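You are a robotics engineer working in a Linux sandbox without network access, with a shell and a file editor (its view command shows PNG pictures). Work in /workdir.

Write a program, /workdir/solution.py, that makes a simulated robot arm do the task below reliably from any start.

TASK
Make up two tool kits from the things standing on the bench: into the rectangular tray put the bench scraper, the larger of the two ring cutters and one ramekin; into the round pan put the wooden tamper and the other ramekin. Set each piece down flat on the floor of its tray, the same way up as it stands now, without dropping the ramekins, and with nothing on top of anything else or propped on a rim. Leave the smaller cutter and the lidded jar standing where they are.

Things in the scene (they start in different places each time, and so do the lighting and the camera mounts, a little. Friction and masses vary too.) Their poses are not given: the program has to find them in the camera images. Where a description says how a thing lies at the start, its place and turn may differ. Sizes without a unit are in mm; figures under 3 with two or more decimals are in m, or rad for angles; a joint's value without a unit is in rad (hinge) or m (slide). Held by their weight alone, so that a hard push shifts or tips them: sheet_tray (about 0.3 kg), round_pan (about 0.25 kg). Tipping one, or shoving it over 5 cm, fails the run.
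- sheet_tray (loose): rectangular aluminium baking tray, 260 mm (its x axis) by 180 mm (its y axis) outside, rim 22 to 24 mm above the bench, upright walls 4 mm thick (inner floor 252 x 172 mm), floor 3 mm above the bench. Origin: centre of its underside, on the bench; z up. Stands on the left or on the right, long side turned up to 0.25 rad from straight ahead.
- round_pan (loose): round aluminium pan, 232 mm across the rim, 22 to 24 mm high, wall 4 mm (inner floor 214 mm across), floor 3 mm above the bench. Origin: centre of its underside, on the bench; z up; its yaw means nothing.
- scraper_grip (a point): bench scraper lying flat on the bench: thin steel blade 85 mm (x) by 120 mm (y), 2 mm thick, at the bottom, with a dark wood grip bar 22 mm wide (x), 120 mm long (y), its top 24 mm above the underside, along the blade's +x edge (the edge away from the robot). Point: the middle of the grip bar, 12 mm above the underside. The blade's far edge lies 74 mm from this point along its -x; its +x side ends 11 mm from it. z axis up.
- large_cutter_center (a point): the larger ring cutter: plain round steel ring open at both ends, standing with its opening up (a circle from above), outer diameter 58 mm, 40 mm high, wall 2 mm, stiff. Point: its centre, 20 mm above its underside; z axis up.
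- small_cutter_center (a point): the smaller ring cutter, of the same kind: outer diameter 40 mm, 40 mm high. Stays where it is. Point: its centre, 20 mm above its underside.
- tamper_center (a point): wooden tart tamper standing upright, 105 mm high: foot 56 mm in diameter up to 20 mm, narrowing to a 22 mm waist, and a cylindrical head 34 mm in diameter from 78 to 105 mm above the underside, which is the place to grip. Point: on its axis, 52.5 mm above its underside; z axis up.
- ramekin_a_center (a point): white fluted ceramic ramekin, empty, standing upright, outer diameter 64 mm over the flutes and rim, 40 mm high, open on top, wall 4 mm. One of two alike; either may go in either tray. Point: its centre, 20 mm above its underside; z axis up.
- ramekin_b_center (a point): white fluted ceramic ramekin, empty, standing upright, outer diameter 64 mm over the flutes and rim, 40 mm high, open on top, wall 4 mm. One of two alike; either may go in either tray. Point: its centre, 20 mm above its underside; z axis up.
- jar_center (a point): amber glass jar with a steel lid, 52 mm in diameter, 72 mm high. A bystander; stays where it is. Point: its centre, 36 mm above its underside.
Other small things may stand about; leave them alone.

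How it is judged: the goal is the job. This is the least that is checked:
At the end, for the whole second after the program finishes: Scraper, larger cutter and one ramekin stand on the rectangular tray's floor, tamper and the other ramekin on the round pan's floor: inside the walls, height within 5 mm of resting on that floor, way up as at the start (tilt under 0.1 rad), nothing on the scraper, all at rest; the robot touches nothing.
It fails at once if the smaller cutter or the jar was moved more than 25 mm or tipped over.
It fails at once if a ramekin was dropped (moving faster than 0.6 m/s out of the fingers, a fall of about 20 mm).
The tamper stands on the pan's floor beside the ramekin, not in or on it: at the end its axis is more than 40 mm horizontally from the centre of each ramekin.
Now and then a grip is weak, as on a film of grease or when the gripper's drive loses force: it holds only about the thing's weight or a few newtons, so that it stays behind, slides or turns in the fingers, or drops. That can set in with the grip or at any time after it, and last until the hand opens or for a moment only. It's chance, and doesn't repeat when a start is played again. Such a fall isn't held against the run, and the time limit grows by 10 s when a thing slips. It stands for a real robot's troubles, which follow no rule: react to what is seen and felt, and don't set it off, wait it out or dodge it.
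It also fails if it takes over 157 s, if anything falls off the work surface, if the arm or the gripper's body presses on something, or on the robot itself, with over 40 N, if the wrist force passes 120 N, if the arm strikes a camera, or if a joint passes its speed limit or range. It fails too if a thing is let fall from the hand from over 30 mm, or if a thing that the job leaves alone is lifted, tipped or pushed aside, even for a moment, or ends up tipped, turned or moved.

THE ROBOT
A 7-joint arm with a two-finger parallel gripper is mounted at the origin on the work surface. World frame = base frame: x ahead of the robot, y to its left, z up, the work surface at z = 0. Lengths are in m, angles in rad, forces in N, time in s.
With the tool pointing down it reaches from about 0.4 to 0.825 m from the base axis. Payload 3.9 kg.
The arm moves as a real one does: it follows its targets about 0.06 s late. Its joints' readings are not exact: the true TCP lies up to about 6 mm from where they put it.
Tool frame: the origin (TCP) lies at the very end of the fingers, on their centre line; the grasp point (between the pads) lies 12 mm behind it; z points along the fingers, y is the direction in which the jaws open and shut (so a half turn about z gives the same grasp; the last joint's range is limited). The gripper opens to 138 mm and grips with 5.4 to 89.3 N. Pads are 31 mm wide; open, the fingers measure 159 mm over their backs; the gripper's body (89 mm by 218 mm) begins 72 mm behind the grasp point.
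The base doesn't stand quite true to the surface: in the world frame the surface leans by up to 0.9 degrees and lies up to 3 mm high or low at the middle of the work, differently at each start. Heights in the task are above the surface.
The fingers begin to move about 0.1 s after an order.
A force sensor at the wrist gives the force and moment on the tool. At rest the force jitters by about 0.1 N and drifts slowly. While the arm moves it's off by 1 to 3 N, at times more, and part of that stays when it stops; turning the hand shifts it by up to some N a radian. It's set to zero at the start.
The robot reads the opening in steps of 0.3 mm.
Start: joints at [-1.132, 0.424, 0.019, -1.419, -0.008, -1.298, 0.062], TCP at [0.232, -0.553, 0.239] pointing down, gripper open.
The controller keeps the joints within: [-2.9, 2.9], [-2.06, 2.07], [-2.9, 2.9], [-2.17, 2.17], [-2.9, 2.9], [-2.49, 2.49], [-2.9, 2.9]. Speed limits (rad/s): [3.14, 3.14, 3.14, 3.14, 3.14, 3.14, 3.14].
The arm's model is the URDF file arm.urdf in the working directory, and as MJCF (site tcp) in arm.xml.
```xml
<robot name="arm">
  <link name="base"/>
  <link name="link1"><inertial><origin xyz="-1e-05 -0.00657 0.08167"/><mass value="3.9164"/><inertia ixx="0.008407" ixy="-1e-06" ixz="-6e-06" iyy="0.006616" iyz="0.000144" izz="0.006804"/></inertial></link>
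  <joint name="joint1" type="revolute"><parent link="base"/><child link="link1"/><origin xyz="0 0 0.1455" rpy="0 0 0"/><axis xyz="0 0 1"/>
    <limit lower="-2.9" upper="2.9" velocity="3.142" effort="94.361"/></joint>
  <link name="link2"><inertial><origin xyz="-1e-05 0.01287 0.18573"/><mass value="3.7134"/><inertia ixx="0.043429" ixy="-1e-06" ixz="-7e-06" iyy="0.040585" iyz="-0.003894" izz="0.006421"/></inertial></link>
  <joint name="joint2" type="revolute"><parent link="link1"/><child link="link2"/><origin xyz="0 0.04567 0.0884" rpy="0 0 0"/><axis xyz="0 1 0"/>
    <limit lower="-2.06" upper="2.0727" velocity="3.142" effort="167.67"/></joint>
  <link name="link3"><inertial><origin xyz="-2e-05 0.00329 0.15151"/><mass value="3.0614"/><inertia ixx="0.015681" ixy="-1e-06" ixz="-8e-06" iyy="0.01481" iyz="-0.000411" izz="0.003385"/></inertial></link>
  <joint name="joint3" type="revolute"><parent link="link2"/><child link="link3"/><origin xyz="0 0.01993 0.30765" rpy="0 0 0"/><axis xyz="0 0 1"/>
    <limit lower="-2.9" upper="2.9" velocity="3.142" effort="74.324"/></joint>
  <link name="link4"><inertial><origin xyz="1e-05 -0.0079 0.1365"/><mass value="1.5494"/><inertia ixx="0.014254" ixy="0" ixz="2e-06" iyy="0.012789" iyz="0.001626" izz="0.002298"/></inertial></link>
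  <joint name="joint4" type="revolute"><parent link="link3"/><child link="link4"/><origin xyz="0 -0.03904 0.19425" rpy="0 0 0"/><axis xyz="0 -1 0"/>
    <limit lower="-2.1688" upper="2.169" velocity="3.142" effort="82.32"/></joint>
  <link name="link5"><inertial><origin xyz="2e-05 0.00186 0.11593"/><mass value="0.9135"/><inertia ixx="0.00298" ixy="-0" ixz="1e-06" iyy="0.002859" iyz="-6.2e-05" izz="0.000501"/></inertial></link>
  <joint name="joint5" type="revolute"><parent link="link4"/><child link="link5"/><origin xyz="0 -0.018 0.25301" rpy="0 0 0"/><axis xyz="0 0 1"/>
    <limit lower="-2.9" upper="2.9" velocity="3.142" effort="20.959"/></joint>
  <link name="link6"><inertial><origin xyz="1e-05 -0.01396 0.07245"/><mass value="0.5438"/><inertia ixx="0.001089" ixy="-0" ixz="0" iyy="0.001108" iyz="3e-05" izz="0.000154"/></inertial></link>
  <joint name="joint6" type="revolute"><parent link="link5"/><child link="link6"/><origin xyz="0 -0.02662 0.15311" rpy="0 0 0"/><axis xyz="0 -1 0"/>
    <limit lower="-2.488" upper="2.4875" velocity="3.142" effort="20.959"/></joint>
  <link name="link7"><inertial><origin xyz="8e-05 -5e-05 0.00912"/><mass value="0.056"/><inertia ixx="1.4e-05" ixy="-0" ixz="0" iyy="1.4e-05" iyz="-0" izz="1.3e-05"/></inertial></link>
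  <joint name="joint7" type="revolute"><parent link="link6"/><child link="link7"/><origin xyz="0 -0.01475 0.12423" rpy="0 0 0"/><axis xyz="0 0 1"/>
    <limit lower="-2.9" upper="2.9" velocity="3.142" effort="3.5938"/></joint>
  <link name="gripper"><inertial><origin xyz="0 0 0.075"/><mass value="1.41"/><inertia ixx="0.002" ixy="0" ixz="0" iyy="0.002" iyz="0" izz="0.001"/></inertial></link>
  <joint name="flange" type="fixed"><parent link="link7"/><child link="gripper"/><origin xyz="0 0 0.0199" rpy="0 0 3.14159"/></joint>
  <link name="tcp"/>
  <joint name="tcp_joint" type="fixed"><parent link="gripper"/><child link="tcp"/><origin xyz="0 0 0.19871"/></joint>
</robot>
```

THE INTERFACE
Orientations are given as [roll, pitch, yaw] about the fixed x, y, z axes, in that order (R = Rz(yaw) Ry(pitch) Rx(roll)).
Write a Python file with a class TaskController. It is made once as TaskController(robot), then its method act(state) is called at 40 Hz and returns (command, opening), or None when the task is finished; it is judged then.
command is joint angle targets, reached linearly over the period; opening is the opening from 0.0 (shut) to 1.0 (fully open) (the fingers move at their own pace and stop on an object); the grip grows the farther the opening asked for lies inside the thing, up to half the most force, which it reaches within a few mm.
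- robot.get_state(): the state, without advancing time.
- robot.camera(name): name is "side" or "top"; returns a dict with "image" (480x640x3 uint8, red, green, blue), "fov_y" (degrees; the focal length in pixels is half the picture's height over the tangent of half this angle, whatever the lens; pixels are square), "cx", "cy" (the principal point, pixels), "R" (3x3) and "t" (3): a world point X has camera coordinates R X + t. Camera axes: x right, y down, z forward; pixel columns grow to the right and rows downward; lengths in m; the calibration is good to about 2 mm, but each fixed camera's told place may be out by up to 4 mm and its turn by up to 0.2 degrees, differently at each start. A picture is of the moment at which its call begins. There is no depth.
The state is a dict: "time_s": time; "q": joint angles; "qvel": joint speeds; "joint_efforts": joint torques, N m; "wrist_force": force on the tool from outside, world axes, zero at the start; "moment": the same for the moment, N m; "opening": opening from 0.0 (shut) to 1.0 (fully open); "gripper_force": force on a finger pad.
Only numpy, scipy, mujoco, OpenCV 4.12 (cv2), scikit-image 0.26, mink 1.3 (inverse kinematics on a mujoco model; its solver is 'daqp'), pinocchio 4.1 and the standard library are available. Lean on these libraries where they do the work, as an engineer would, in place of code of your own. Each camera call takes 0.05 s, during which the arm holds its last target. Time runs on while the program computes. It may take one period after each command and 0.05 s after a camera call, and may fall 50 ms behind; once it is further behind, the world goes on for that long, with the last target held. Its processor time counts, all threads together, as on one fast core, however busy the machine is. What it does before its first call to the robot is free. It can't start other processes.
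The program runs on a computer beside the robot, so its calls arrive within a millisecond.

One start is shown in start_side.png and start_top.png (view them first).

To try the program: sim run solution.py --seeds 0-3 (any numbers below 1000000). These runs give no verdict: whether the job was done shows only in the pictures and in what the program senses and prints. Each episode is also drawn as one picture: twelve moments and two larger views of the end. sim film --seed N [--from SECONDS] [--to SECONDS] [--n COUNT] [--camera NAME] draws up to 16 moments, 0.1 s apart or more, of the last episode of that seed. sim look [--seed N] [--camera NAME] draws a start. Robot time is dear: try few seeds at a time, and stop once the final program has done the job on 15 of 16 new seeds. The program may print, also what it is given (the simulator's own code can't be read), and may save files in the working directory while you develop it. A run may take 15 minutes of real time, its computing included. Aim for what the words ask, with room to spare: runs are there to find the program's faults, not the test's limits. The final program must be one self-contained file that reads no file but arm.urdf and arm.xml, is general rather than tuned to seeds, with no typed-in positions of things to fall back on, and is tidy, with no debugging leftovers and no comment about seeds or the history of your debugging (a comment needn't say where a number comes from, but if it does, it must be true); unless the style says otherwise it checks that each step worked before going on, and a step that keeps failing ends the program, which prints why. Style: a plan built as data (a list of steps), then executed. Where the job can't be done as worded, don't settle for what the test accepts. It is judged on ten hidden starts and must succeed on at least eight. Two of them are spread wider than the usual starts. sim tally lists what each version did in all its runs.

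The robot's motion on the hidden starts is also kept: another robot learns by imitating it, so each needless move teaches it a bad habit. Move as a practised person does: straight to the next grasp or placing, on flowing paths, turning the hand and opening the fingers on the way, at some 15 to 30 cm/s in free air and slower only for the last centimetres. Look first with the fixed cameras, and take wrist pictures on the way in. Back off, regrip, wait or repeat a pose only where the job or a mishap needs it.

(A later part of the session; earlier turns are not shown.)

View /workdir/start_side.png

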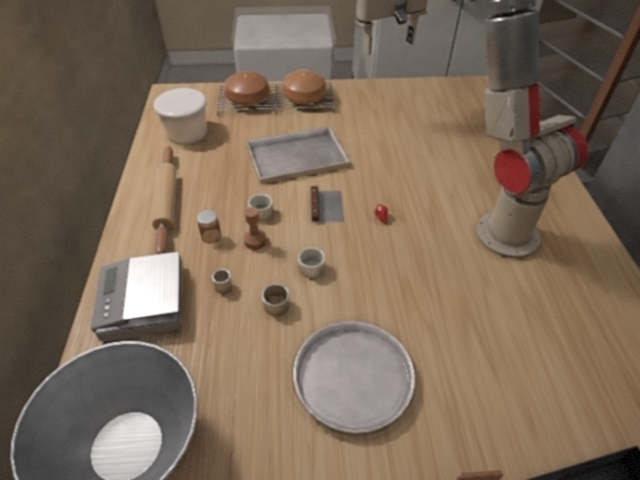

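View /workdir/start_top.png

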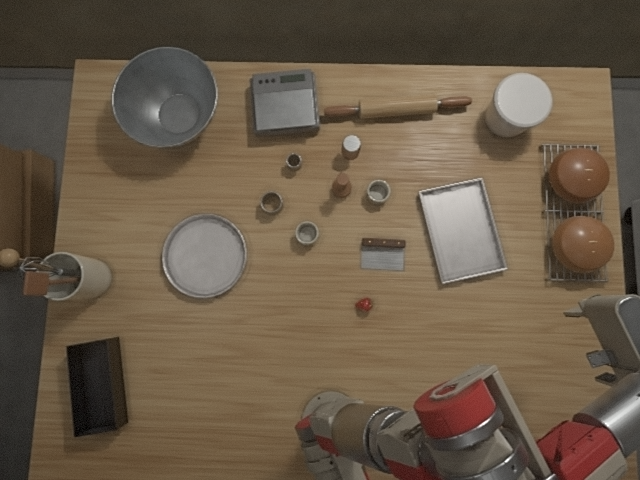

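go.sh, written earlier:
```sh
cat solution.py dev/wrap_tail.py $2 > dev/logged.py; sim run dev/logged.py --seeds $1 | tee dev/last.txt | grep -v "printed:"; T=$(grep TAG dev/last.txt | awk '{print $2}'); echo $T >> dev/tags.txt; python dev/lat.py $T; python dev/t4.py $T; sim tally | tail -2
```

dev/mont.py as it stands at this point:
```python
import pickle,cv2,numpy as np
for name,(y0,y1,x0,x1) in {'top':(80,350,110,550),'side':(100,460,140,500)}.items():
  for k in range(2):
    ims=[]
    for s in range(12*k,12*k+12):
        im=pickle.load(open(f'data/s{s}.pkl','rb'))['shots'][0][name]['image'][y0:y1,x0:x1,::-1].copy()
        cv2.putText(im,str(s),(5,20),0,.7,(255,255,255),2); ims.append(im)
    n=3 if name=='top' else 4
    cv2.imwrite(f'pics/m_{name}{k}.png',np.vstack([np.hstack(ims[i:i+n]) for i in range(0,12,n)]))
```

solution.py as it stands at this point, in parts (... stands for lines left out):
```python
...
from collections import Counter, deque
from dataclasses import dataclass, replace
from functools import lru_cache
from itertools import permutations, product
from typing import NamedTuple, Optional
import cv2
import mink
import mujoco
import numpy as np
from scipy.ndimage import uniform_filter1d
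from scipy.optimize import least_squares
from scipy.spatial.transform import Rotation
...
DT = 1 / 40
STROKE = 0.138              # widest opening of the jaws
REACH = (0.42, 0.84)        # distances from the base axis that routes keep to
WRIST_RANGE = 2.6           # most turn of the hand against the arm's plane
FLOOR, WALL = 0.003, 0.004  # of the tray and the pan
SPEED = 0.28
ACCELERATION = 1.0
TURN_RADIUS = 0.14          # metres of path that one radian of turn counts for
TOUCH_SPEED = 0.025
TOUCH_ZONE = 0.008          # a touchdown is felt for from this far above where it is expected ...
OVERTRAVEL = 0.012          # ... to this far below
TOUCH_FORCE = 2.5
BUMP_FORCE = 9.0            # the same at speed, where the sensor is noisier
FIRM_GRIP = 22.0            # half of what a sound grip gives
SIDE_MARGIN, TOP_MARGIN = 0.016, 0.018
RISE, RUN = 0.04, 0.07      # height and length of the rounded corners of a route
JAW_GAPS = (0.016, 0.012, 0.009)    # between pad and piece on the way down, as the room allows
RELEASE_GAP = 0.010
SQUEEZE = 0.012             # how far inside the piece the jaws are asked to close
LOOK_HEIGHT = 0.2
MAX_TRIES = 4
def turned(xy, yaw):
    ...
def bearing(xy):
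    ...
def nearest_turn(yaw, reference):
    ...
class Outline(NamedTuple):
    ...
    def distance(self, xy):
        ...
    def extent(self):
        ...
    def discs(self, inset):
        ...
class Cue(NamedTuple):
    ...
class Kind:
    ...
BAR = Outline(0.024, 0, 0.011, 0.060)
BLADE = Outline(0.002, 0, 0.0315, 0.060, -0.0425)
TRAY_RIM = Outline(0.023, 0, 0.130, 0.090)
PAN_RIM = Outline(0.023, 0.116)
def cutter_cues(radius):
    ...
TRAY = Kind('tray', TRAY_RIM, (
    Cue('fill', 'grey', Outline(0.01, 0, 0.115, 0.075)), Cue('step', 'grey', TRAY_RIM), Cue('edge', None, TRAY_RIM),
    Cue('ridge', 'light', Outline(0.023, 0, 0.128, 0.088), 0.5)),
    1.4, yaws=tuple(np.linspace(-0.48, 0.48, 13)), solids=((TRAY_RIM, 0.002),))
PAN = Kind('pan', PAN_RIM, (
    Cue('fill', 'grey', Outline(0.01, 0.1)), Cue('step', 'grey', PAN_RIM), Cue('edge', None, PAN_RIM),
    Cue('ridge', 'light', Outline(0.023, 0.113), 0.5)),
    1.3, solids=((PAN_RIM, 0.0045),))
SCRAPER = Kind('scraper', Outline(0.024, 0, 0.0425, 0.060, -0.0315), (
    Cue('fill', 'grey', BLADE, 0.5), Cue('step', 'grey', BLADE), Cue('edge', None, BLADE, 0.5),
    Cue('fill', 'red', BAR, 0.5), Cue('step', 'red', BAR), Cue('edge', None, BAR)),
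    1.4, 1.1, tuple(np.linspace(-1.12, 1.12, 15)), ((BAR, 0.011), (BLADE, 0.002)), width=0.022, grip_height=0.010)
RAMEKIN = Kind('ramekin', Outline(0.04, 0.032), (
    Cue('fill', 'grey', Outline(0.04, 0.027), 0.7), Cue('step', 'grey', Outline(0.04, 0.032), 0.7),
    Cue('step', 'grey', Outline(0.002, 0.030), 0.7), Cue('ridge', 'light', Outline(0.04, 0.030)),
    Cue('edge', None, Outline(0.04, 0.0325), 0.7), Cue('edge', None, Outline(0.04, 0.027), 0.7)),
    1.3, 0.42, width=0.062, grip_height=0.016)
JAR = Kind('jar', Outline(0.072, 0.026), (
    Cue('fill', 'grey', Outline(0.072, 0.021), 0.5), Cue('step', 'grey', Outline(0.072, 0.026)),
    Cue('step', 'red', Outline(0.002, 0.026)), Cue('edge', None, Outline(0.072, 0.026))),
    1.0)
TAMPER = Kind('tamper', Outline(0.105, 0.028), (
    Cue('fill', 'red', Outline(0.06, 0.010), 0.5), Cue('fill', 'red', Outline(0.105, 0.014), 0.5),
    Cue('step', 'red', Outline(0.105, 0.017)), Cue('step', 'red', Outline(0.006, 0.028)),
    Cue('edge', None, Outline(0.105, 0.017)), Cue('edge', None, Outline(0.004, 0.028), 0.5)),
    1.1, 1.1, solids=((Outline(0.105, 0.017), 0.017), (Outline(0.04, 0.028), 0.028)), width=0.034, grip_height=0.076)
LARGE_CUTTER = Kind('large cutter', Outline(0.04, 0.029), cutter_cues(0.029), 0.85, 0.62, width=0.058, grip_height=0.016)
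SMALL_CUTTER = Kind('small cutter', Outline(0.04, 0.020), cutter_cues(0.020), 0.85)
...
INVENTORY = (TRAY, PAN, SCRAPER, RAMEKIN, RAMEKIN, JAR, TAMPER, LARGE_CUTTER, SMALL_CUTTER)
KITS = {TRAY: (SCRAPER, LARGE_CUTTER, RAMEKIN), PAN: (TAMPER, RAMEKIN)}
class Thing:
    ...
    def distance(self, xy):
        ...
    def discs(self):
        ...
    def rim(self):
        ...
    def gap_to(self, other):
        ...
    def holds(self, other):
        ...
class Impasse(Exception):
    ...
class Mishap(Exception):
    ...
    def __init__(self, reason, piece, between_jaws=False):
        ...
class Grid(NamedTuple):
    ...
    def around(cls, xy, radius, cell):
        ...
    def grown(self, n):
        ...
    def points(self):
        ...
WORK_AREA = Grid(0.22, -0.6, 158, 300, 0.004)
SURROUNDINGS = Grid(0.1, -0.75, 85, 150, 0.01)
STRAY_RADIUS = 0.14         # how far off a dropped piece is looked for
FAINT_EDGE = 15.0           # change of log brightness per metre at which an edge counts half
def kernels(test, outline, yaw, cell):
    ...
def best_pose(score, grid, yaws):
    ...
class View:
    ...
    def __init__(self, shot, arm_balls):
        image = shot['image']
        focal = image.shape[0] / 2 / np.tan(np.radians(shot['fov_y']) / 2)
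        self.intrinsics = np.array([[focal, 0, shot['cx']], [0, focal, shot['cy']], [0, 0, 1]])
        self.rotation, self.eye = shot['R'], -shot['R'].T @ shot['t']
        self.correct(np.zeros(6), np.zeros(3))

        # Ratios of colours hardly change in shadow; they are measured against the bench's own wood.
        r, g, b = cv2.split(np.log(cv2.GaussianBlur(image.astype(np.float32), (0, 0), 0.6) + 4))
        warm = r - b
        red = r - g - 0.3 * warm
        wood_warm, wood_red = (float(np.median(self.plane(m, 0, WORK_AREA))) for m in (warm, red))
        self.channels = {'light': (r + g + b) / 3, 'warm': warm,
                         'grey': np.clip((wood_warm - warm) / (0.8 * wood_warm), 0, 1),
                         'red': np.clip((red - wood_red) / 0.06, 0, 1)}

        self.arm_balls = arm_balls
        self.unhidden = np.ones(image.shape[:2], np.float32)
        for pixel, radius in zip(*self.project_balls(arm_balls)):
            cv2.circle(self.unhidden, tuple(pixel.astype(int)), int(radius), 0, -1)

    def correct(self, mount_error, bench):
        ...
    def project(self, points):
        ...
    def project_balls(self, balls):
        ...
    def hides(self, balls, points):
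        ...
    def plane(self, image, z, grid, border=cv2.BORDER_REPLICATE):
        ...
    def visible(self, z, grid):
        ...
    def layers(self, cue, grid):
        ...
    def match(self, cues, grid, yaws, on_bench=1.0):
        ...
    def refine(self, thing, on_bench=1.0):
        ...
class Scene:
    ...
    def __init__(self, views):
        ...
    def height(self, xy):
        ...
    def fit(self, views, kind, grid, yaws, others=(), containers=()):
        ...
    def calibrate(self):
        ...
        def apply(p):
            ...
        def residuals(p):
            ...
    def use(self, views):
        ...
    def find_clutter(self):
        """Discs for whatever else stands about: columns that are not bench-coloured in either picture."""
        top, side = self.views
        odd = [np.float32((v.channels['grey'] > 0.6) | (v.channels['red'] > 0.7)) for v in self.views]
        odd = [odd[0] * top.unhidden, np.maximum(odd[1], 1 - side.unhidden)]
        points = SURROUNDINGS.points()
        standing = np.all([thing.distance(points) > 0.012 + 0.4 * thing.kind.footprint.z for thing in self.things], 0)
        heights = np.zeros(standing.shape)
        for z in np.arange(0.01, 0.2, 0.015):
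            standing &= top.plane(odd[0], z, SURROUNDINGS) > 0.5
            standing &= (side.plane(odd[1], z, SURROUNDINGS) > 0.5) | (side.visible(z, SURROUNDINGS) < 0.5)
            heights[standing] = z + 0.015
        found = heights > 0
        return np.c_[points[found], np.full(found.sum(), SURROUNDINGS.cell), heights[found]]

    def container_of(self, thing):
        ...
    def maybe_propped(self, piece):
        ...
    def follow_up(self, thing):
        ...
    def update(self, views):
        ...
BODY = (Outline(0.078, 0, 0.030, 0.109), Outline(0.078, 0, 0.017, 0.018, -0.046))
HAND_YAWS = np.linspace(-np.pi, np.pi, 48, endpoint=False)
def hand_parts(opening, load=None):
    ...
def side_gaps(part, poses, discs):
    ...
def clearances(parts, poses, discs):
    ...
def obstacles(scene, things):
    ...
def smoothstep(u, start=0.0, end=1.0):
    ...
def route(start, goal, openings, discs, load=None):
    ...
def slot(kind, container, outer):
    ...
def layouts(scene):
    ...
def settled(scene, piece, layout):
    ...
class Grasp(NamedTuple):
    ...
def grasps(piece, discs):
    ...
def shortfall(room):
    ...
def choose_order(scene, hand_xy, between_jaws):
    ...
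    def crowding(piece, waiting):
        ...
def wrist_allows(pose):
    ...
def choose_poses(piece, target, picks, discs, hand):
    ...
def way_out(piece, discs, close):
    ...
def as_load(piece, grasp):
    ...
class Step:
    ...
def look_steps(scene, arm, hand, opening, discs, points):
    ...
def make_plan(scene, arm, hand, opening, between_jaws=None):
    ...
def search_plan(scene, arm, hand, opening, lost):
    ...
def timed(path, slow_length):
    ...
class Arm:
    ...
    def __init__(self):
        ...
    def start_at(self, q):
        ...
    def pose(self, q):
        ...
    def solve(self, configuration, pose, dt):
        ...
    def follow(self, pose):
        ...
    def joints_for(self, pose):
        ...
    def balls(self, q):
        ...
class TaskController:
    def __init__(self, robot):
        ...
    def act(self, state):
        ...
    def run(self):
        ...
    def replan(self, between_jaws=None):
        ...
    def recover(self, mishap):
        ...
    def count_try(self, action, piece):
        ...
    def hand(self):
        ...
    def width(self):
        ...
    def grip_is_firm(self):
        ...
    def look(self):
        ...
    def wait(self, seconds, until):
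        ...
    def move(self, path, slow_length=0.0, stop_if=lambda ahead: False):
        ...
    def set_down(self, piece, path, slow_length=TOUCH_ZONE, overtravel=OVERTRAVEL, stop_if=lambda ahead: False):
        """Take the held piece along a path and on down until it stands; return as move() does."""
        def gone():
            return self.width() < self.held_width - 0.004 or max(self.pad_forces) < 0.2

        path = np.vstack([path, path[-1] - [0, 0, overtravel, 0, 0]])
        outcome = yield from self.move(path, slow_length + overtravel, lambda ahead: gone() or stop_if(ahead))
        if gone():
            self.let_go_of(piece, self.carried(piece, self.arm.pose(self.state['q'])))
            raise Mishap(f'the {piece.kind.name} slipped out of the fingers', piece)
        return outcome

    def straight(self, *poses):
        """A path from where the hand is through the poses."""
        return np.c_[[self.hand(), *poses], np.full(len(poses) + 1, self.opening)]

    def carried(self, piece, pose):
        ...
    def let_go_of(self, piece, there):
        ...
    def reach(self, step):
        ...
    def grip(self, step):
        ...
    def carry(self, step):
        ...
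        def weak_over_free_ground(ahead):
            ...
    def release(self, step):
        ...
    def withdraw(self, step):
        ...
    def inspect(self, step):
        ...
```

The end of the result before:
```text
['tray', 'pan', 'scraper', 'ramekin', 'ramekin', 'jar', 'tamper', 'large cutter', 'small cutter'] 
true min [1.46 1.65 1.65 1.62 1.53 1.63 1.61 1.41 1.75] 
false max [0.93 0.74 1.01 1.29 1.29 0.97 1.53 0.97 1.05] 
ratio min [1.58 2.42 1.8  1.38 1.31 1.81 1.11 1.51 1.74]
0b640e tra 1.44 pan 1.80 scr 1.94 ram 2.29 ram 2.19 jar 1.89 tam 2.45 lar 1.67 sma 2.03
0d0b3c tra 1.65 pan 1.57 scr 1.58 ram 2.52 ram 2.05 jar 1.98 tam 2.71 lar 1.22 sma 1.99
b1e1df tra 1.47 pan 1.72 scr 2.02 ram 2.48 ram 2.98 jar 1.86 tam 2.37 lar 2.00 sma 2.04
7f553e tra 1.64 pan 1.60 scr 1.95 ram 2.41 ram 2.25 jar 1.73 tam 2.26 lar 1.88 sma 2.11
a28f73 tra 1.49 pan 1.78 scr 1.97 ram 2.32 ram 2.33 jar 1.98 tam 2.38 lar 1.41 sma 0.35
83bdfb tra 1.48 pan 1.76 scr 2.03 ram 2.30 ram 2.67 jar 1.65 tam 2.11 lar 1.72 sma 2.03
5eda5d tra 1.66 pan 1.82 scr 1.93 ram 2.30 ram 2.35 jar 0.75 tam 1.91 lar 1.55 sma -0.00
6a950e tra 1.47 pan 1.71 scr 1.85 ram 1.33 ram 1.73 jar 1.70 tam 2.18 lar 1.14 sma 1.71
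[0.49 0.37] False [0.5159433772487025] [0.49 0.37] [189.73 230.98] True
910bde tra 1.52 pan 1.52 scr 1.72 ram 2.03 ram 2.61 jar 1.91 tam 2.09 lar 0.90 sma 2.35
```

```bash
cd /workdir; python - <<'E'
exec(open('dev/ed.py').read())
between("        def gone():","        return outcome",'''        def gone():
            return self.width() < self.held_width - 0.004 or max(self.pad_forces) < 0.2

        def must_stop(ahead):
            nonlocal last_held
            last_held = self.arm.pose(self.state['q'])
            return gone() or stop_if(ahead)

        last_held = self.pose
        path = np.vstack([path, path[-1] - [0, 0, overtravel, 0, 0]])
        outcome = yield from self.move(path, slow_length + overtravel, must_stop)
        if gone():
            self.let_go_of(piece, self.carried(piece, last_held))
            raise Mishap(f'the {piece.kind.name} slipped out of the fingers', piece)
''')
save()
E
cat > dev/t11.py <<'E'
import sys,pickle,numpy as np,cv2; sys.path.insert(0,'.')
import solution as S
np.set_printoptions(precision=2,suppress=True,linewidth=220)
arm=S.Arm()
for s in range(0,24,2):
    d=pickle.load(open(f'data/s{s}.pkl','rb')); V=[S.View(d['shots'][0][n],arm.balls(d['state']['q'])) for n in('top','side')]
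    sc=S.Scene(V); xy,_,v=S.best_pose(sc.fit(V,S.TAMPER,S.WORK_AREA,[0.],sc.things[:7]),S.WORK_AREA,[0.])
    o=[]
    for k,n in enumerate(('top','side')):
      r,g,b=cv2.split(np.log(cv2.GaussianBlur(d['shots'][0][n]['image'].astype(np.float32),(0,0),.6)+4)); red=r-g-.3*(r-b); red-=np.median(V[k].plane(red,0,S.WORK_AREA))
      o+=[V[k].plane(red,.03,S.Grid.around(p,.015,.003)).max() for p in(sc.things[6].xy,sc.things[2].xy,sc.things[5].xy,np.array([.32,-.07]))]
    print(s,xy,round(v,2),np.array(o))
E
python dev/t11.py
```

```text
0 [ 0.31 -0.08] 1.33 [0.1  0.08 0.03 0.79 0.09 0.08 0.12 0.67]
2 [ 0.32 -0.08] 1.28 [0.13 0.1  0.01 0.76 0.1  0.1  0.13 0.65]
4 [ 0.31 -0.08] 1.41 [0.08 0.09 0.06 0.91 0.09 0.07 0.09 0.5 ]
6 [ 0.31 -0.08] 1.45 [0.06 0.05 0.05 0.46 0.13 0.07 0.15 0.7 ]
8 [ 0.31 -0.08] 1.46 [0.07 0.13 0.07 0.71 0.08 0.07 0.09 0.35]
10 [ 0.49 -0.6 ] 1.03 [0.09 0.07 0.07 0.   0.07 0.04 0.07 0.  ]
12 [ 0.31 -0.08] 1.38 [0.12 0.07 0.05 0.83 0.14 0.05 0.11 0.72]
14 [ 0.31 -0.08] 1.51 [0.11 0.07 0.06 0.88 0.11 0.07 0.12 0.78]
16 [ 0.31 -0.09] 1.47 [0.14 0.13 0.06 0.85 0.16 0.13 0.15 0.77]
18 [ 0.31 -0.08] 1.41 [0.12 0.11 0.11 0.83 0.13 0.11 0.18 0.78]
20 [ 0.31 -0.08] 1.46 [0.12 0.08 0.07 0.68 0.14 0.06 0.13 0.67]
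22 [ 0.31 -0.08] 1.32 [0.14 0.1  0.06 0.77 0.09 0.06 0.07 0.45]
```

```bash
cd /workdir; python - <<'E'
exec(open('dev/ed.py').read())
between("        self.channels = {","        self.arm_balls",'''        grey = np.clip((wood_warm - warm) / (0.8 * wood_warm), 0, 1)
        red = (red - wood_red) / 0.06
        too_red_for_wood = cv2.dilate(np.uint8(red > 4.5), np.ones((7, 7)))
        self.channels = {'light': (r + g + b) / 3, 'warm': warm, 'grey': grey,
                         'red': np.clip(red, 0, 1) * (1 - too_red_for_wood)}
        self.not_bench = np.float32((grey > 0.6) | (red > 0.7))

''')
between("        odd = [np.float32(","        points = SURROUNDINGS","        odd = [top.not_bench * top.unhidden, np.maximum(side.not_bench, 1 - side.unhidden)]\n")
save()
E
python dev/t10.py | head -4; sh dev/go.sh 10 dev/inj2.py
```

View /workdir/pics/o.png

```text
['tray', 'pan', 'scraper', 'ramekin', 'ramekin', 'jar', 'tamper', 'large cutter', 'small cutter'] 
true min [1.46 1.65 1.65 1.62 1.53 1.63 1.61 1.41 1.75] 
false max [0.93 0.74 1.01 1.29 1.29 0.97 1.17 0.97 1.05] 
ratio min [1.58 2.42 1.8  1.38 1.31 1.81 1.49 1.51 1.74]
seed 10: ran (31.45 s, 2.12 s of it while the program computed)
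  peaks (forces smoothed over 0.04 s; joint_speed as a share of its limit): {'wrist_N': 7.2, 'joint_speed': 0.46}
    TAG 6a950e
      carry ramekin t=6.8 dz=0.9 w=59.9 F=45
      INJECT large cutter 11.2
    11.6 s: the large cutter slipped out of the fingers.
      seen scraper astray=False score 1.84 off [-0.3 -0.3]
      seen ramekin astray=False score 1.33 off [-2.1  5.8]
      seen ramekin astray=False score 1.73 off [-0.3  0.2]
      seen tamper astray=False score 2.18 off [-0.3 -0.3]
      seen large cutter astray=True score 0.72 off [ -16.4 -141.9]
    17.1 s: the jaws closed to 46 mm on the large cutter.
      seen scraper astray=False score 1.78 off [-0.3 -0.7]
      seen ramekin astray=False score 1.47 off [-0.1 -0.1]
      seen ramekin astray=False score 1.63 off [-0.1 -0.2]
      seen tamper astray=False score 2.15 off [ 0.2 -0. ]
      seen large cutter astray=True score 1.14 off [ 0.3 -0.1]
    22.2 s: the jaws closed to 46 mm on the large cutter.
      seen scraper astray=False score 1.77 off [-0.1  0.1]
      seen ramekin astray=False score 1.51 off [-0.1  0. ]
      seen ramekin astray=False score 1.63 off [-0. -0.]
      seen tamper astray=False score 2.17 off [-0.  -0.1]
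      seen large cutter astray=True score 1.12 off [ 0.2 -0. ]
    27.5 s: the jaws closed to 46 mm on the large cutter.
      seen scraper astray=False score 1.76 off [ 0.1 -0.1]
      seen ramekin astray=False score 1.49 off [0. 0.]
      seen ramekin astray=False score 1.63 off [-0. -0.]
      seen tamper astray=False score 2.17 off [-0.   0.1]
      seen large cutter astray=True score 1.11 off [-0.2  0.1]
    Giving up: 4 tries to place the large cutter have failed.
seed 10 drawn, picture: /workdir/pics/film_38_10.png
1 run
6a950e {'grip': ['6/0/8', '6/0/8', '10/1/8', '7/2/7', '8/2/8'], 'release': ['6/1/7']} rms 2.8 3.5 acc 0.45 Fz 0.68
version 9, dev/logged.py: 1 runs, on seeds 10; peak wrist force 7 N, highest fall 18 mm, largest shift of a thing to be left alone 0 mm
The program as it stands hasn't run.
```

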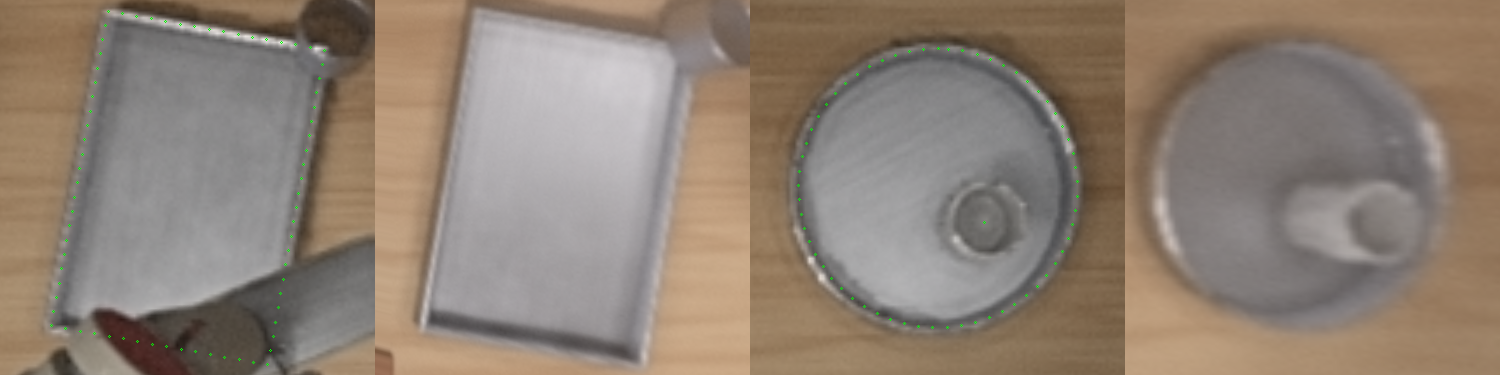

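```bash
cd /workdir; cat > dev/t12.py <<'E'
import sys,pickle,numpy as np,cv2; sys.path.insert(0,'.')
import solution as S
np.set_printoptions(precision=3,suppress=True,linewidth=220)
arm=S.Arm(); log,shots,th=pickle.load(open(f'data/run_6a950e.pkl','rb'))
V=lambda i:[S.View(s[1],arm.balls(s[2]['q'])) for s in shots[i:][:2]]
sc=S.Scene(V(0)); sc.use(V(2)); g=S.Grid.around([.52,.28],.14,.004); k=S.LARGE_CUTTER
ims=[cv2.resize(sc.views[0].plane(shots[2][1]['image'][...,::-1].copy(),.04,S.Grid.around([.52,.28],.14,.001)),(426,426))]
for m in (sc.views[0].match(k.cues,g,[0.],0.),sc.views[0].match(k.cues,g,[0.],1.),sc.first_views[0].match(k.cues,g,[0.],0.)):
    print(S.best_pose(m,g,[0.]),m[0,30:45,35:48].max()); ims.append(cv2.resize(cv2.applyColorMap(np.uint8(np.clip(m[0]*220,0,255)),cv2.COLORMAP_JET),(426,426),interpolation=0))
cv2.imwrite('pics/o.png',np.hstack([i[::-1,::-1] for i in ims]))
print([ (round(l[1]['time_s'],2),l[3][:2],round(l[1]['opening']*138,1),round(l[1]['gripper_force'],1)) for l in log if 11.15<l[1]['time_s']<11.6])
E
python dev/t12.py
```

View /workdir/pics/o.png

```text
(array([0.492, 0.182]), np.float64(0.0), 0.7034661769866943) 0.61342376
(array([0.494, 0.181]), np.float64(0.0), 0.9156010746955872) 0.72221243
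(array([0.493, 0.182]), np.float64(0.0), 0.6767916083335876) 0.3191525
[(11.16, array([0.533, 0.272]), 57.7, 44.6), (11.18, array([0.529, 0.278]), 57.7, 44.6), (11.21, array([0.526, 0.284]), 57.7, 44.6), (11.23, array([0.523, 0.291]), 57.7, 44.6), (11.26, array([0.52 , 0.297]), 57.7, 44.6), (11.28, array([0.518, 0.303]), 59.2, 0.0), (11.31, array([0.515, 0.31 ]), 60.2, 0.0), (11.33, array([0.512, 0.316]), 60.7, 0.0), (11.36, array([0.51 , 0.323]), 61.2, 0.0), (11.38, array([0.508, 0.329]), 61.4, 0.0), (11.41, array([0.505, 0.336]), 59.4, 0.0), (11.43, array([0.503, 0.342]), 55.6, 0.0), (11.46, array([0.501, 0.348]), 51.6, 0.0), (11.48, array([0.499, 0.354]), 49.3, 0.0), (11.51, array([0.498, 0.358]), 48.1, 0.0), (11.53, array([0.497, 0.363]), 47.1, 0.0), (11.56, array([0.496, 0.366]), 46.6, 0.0), (11.58, array([0.495, 0.369]), 46.3, 0.0)]
```

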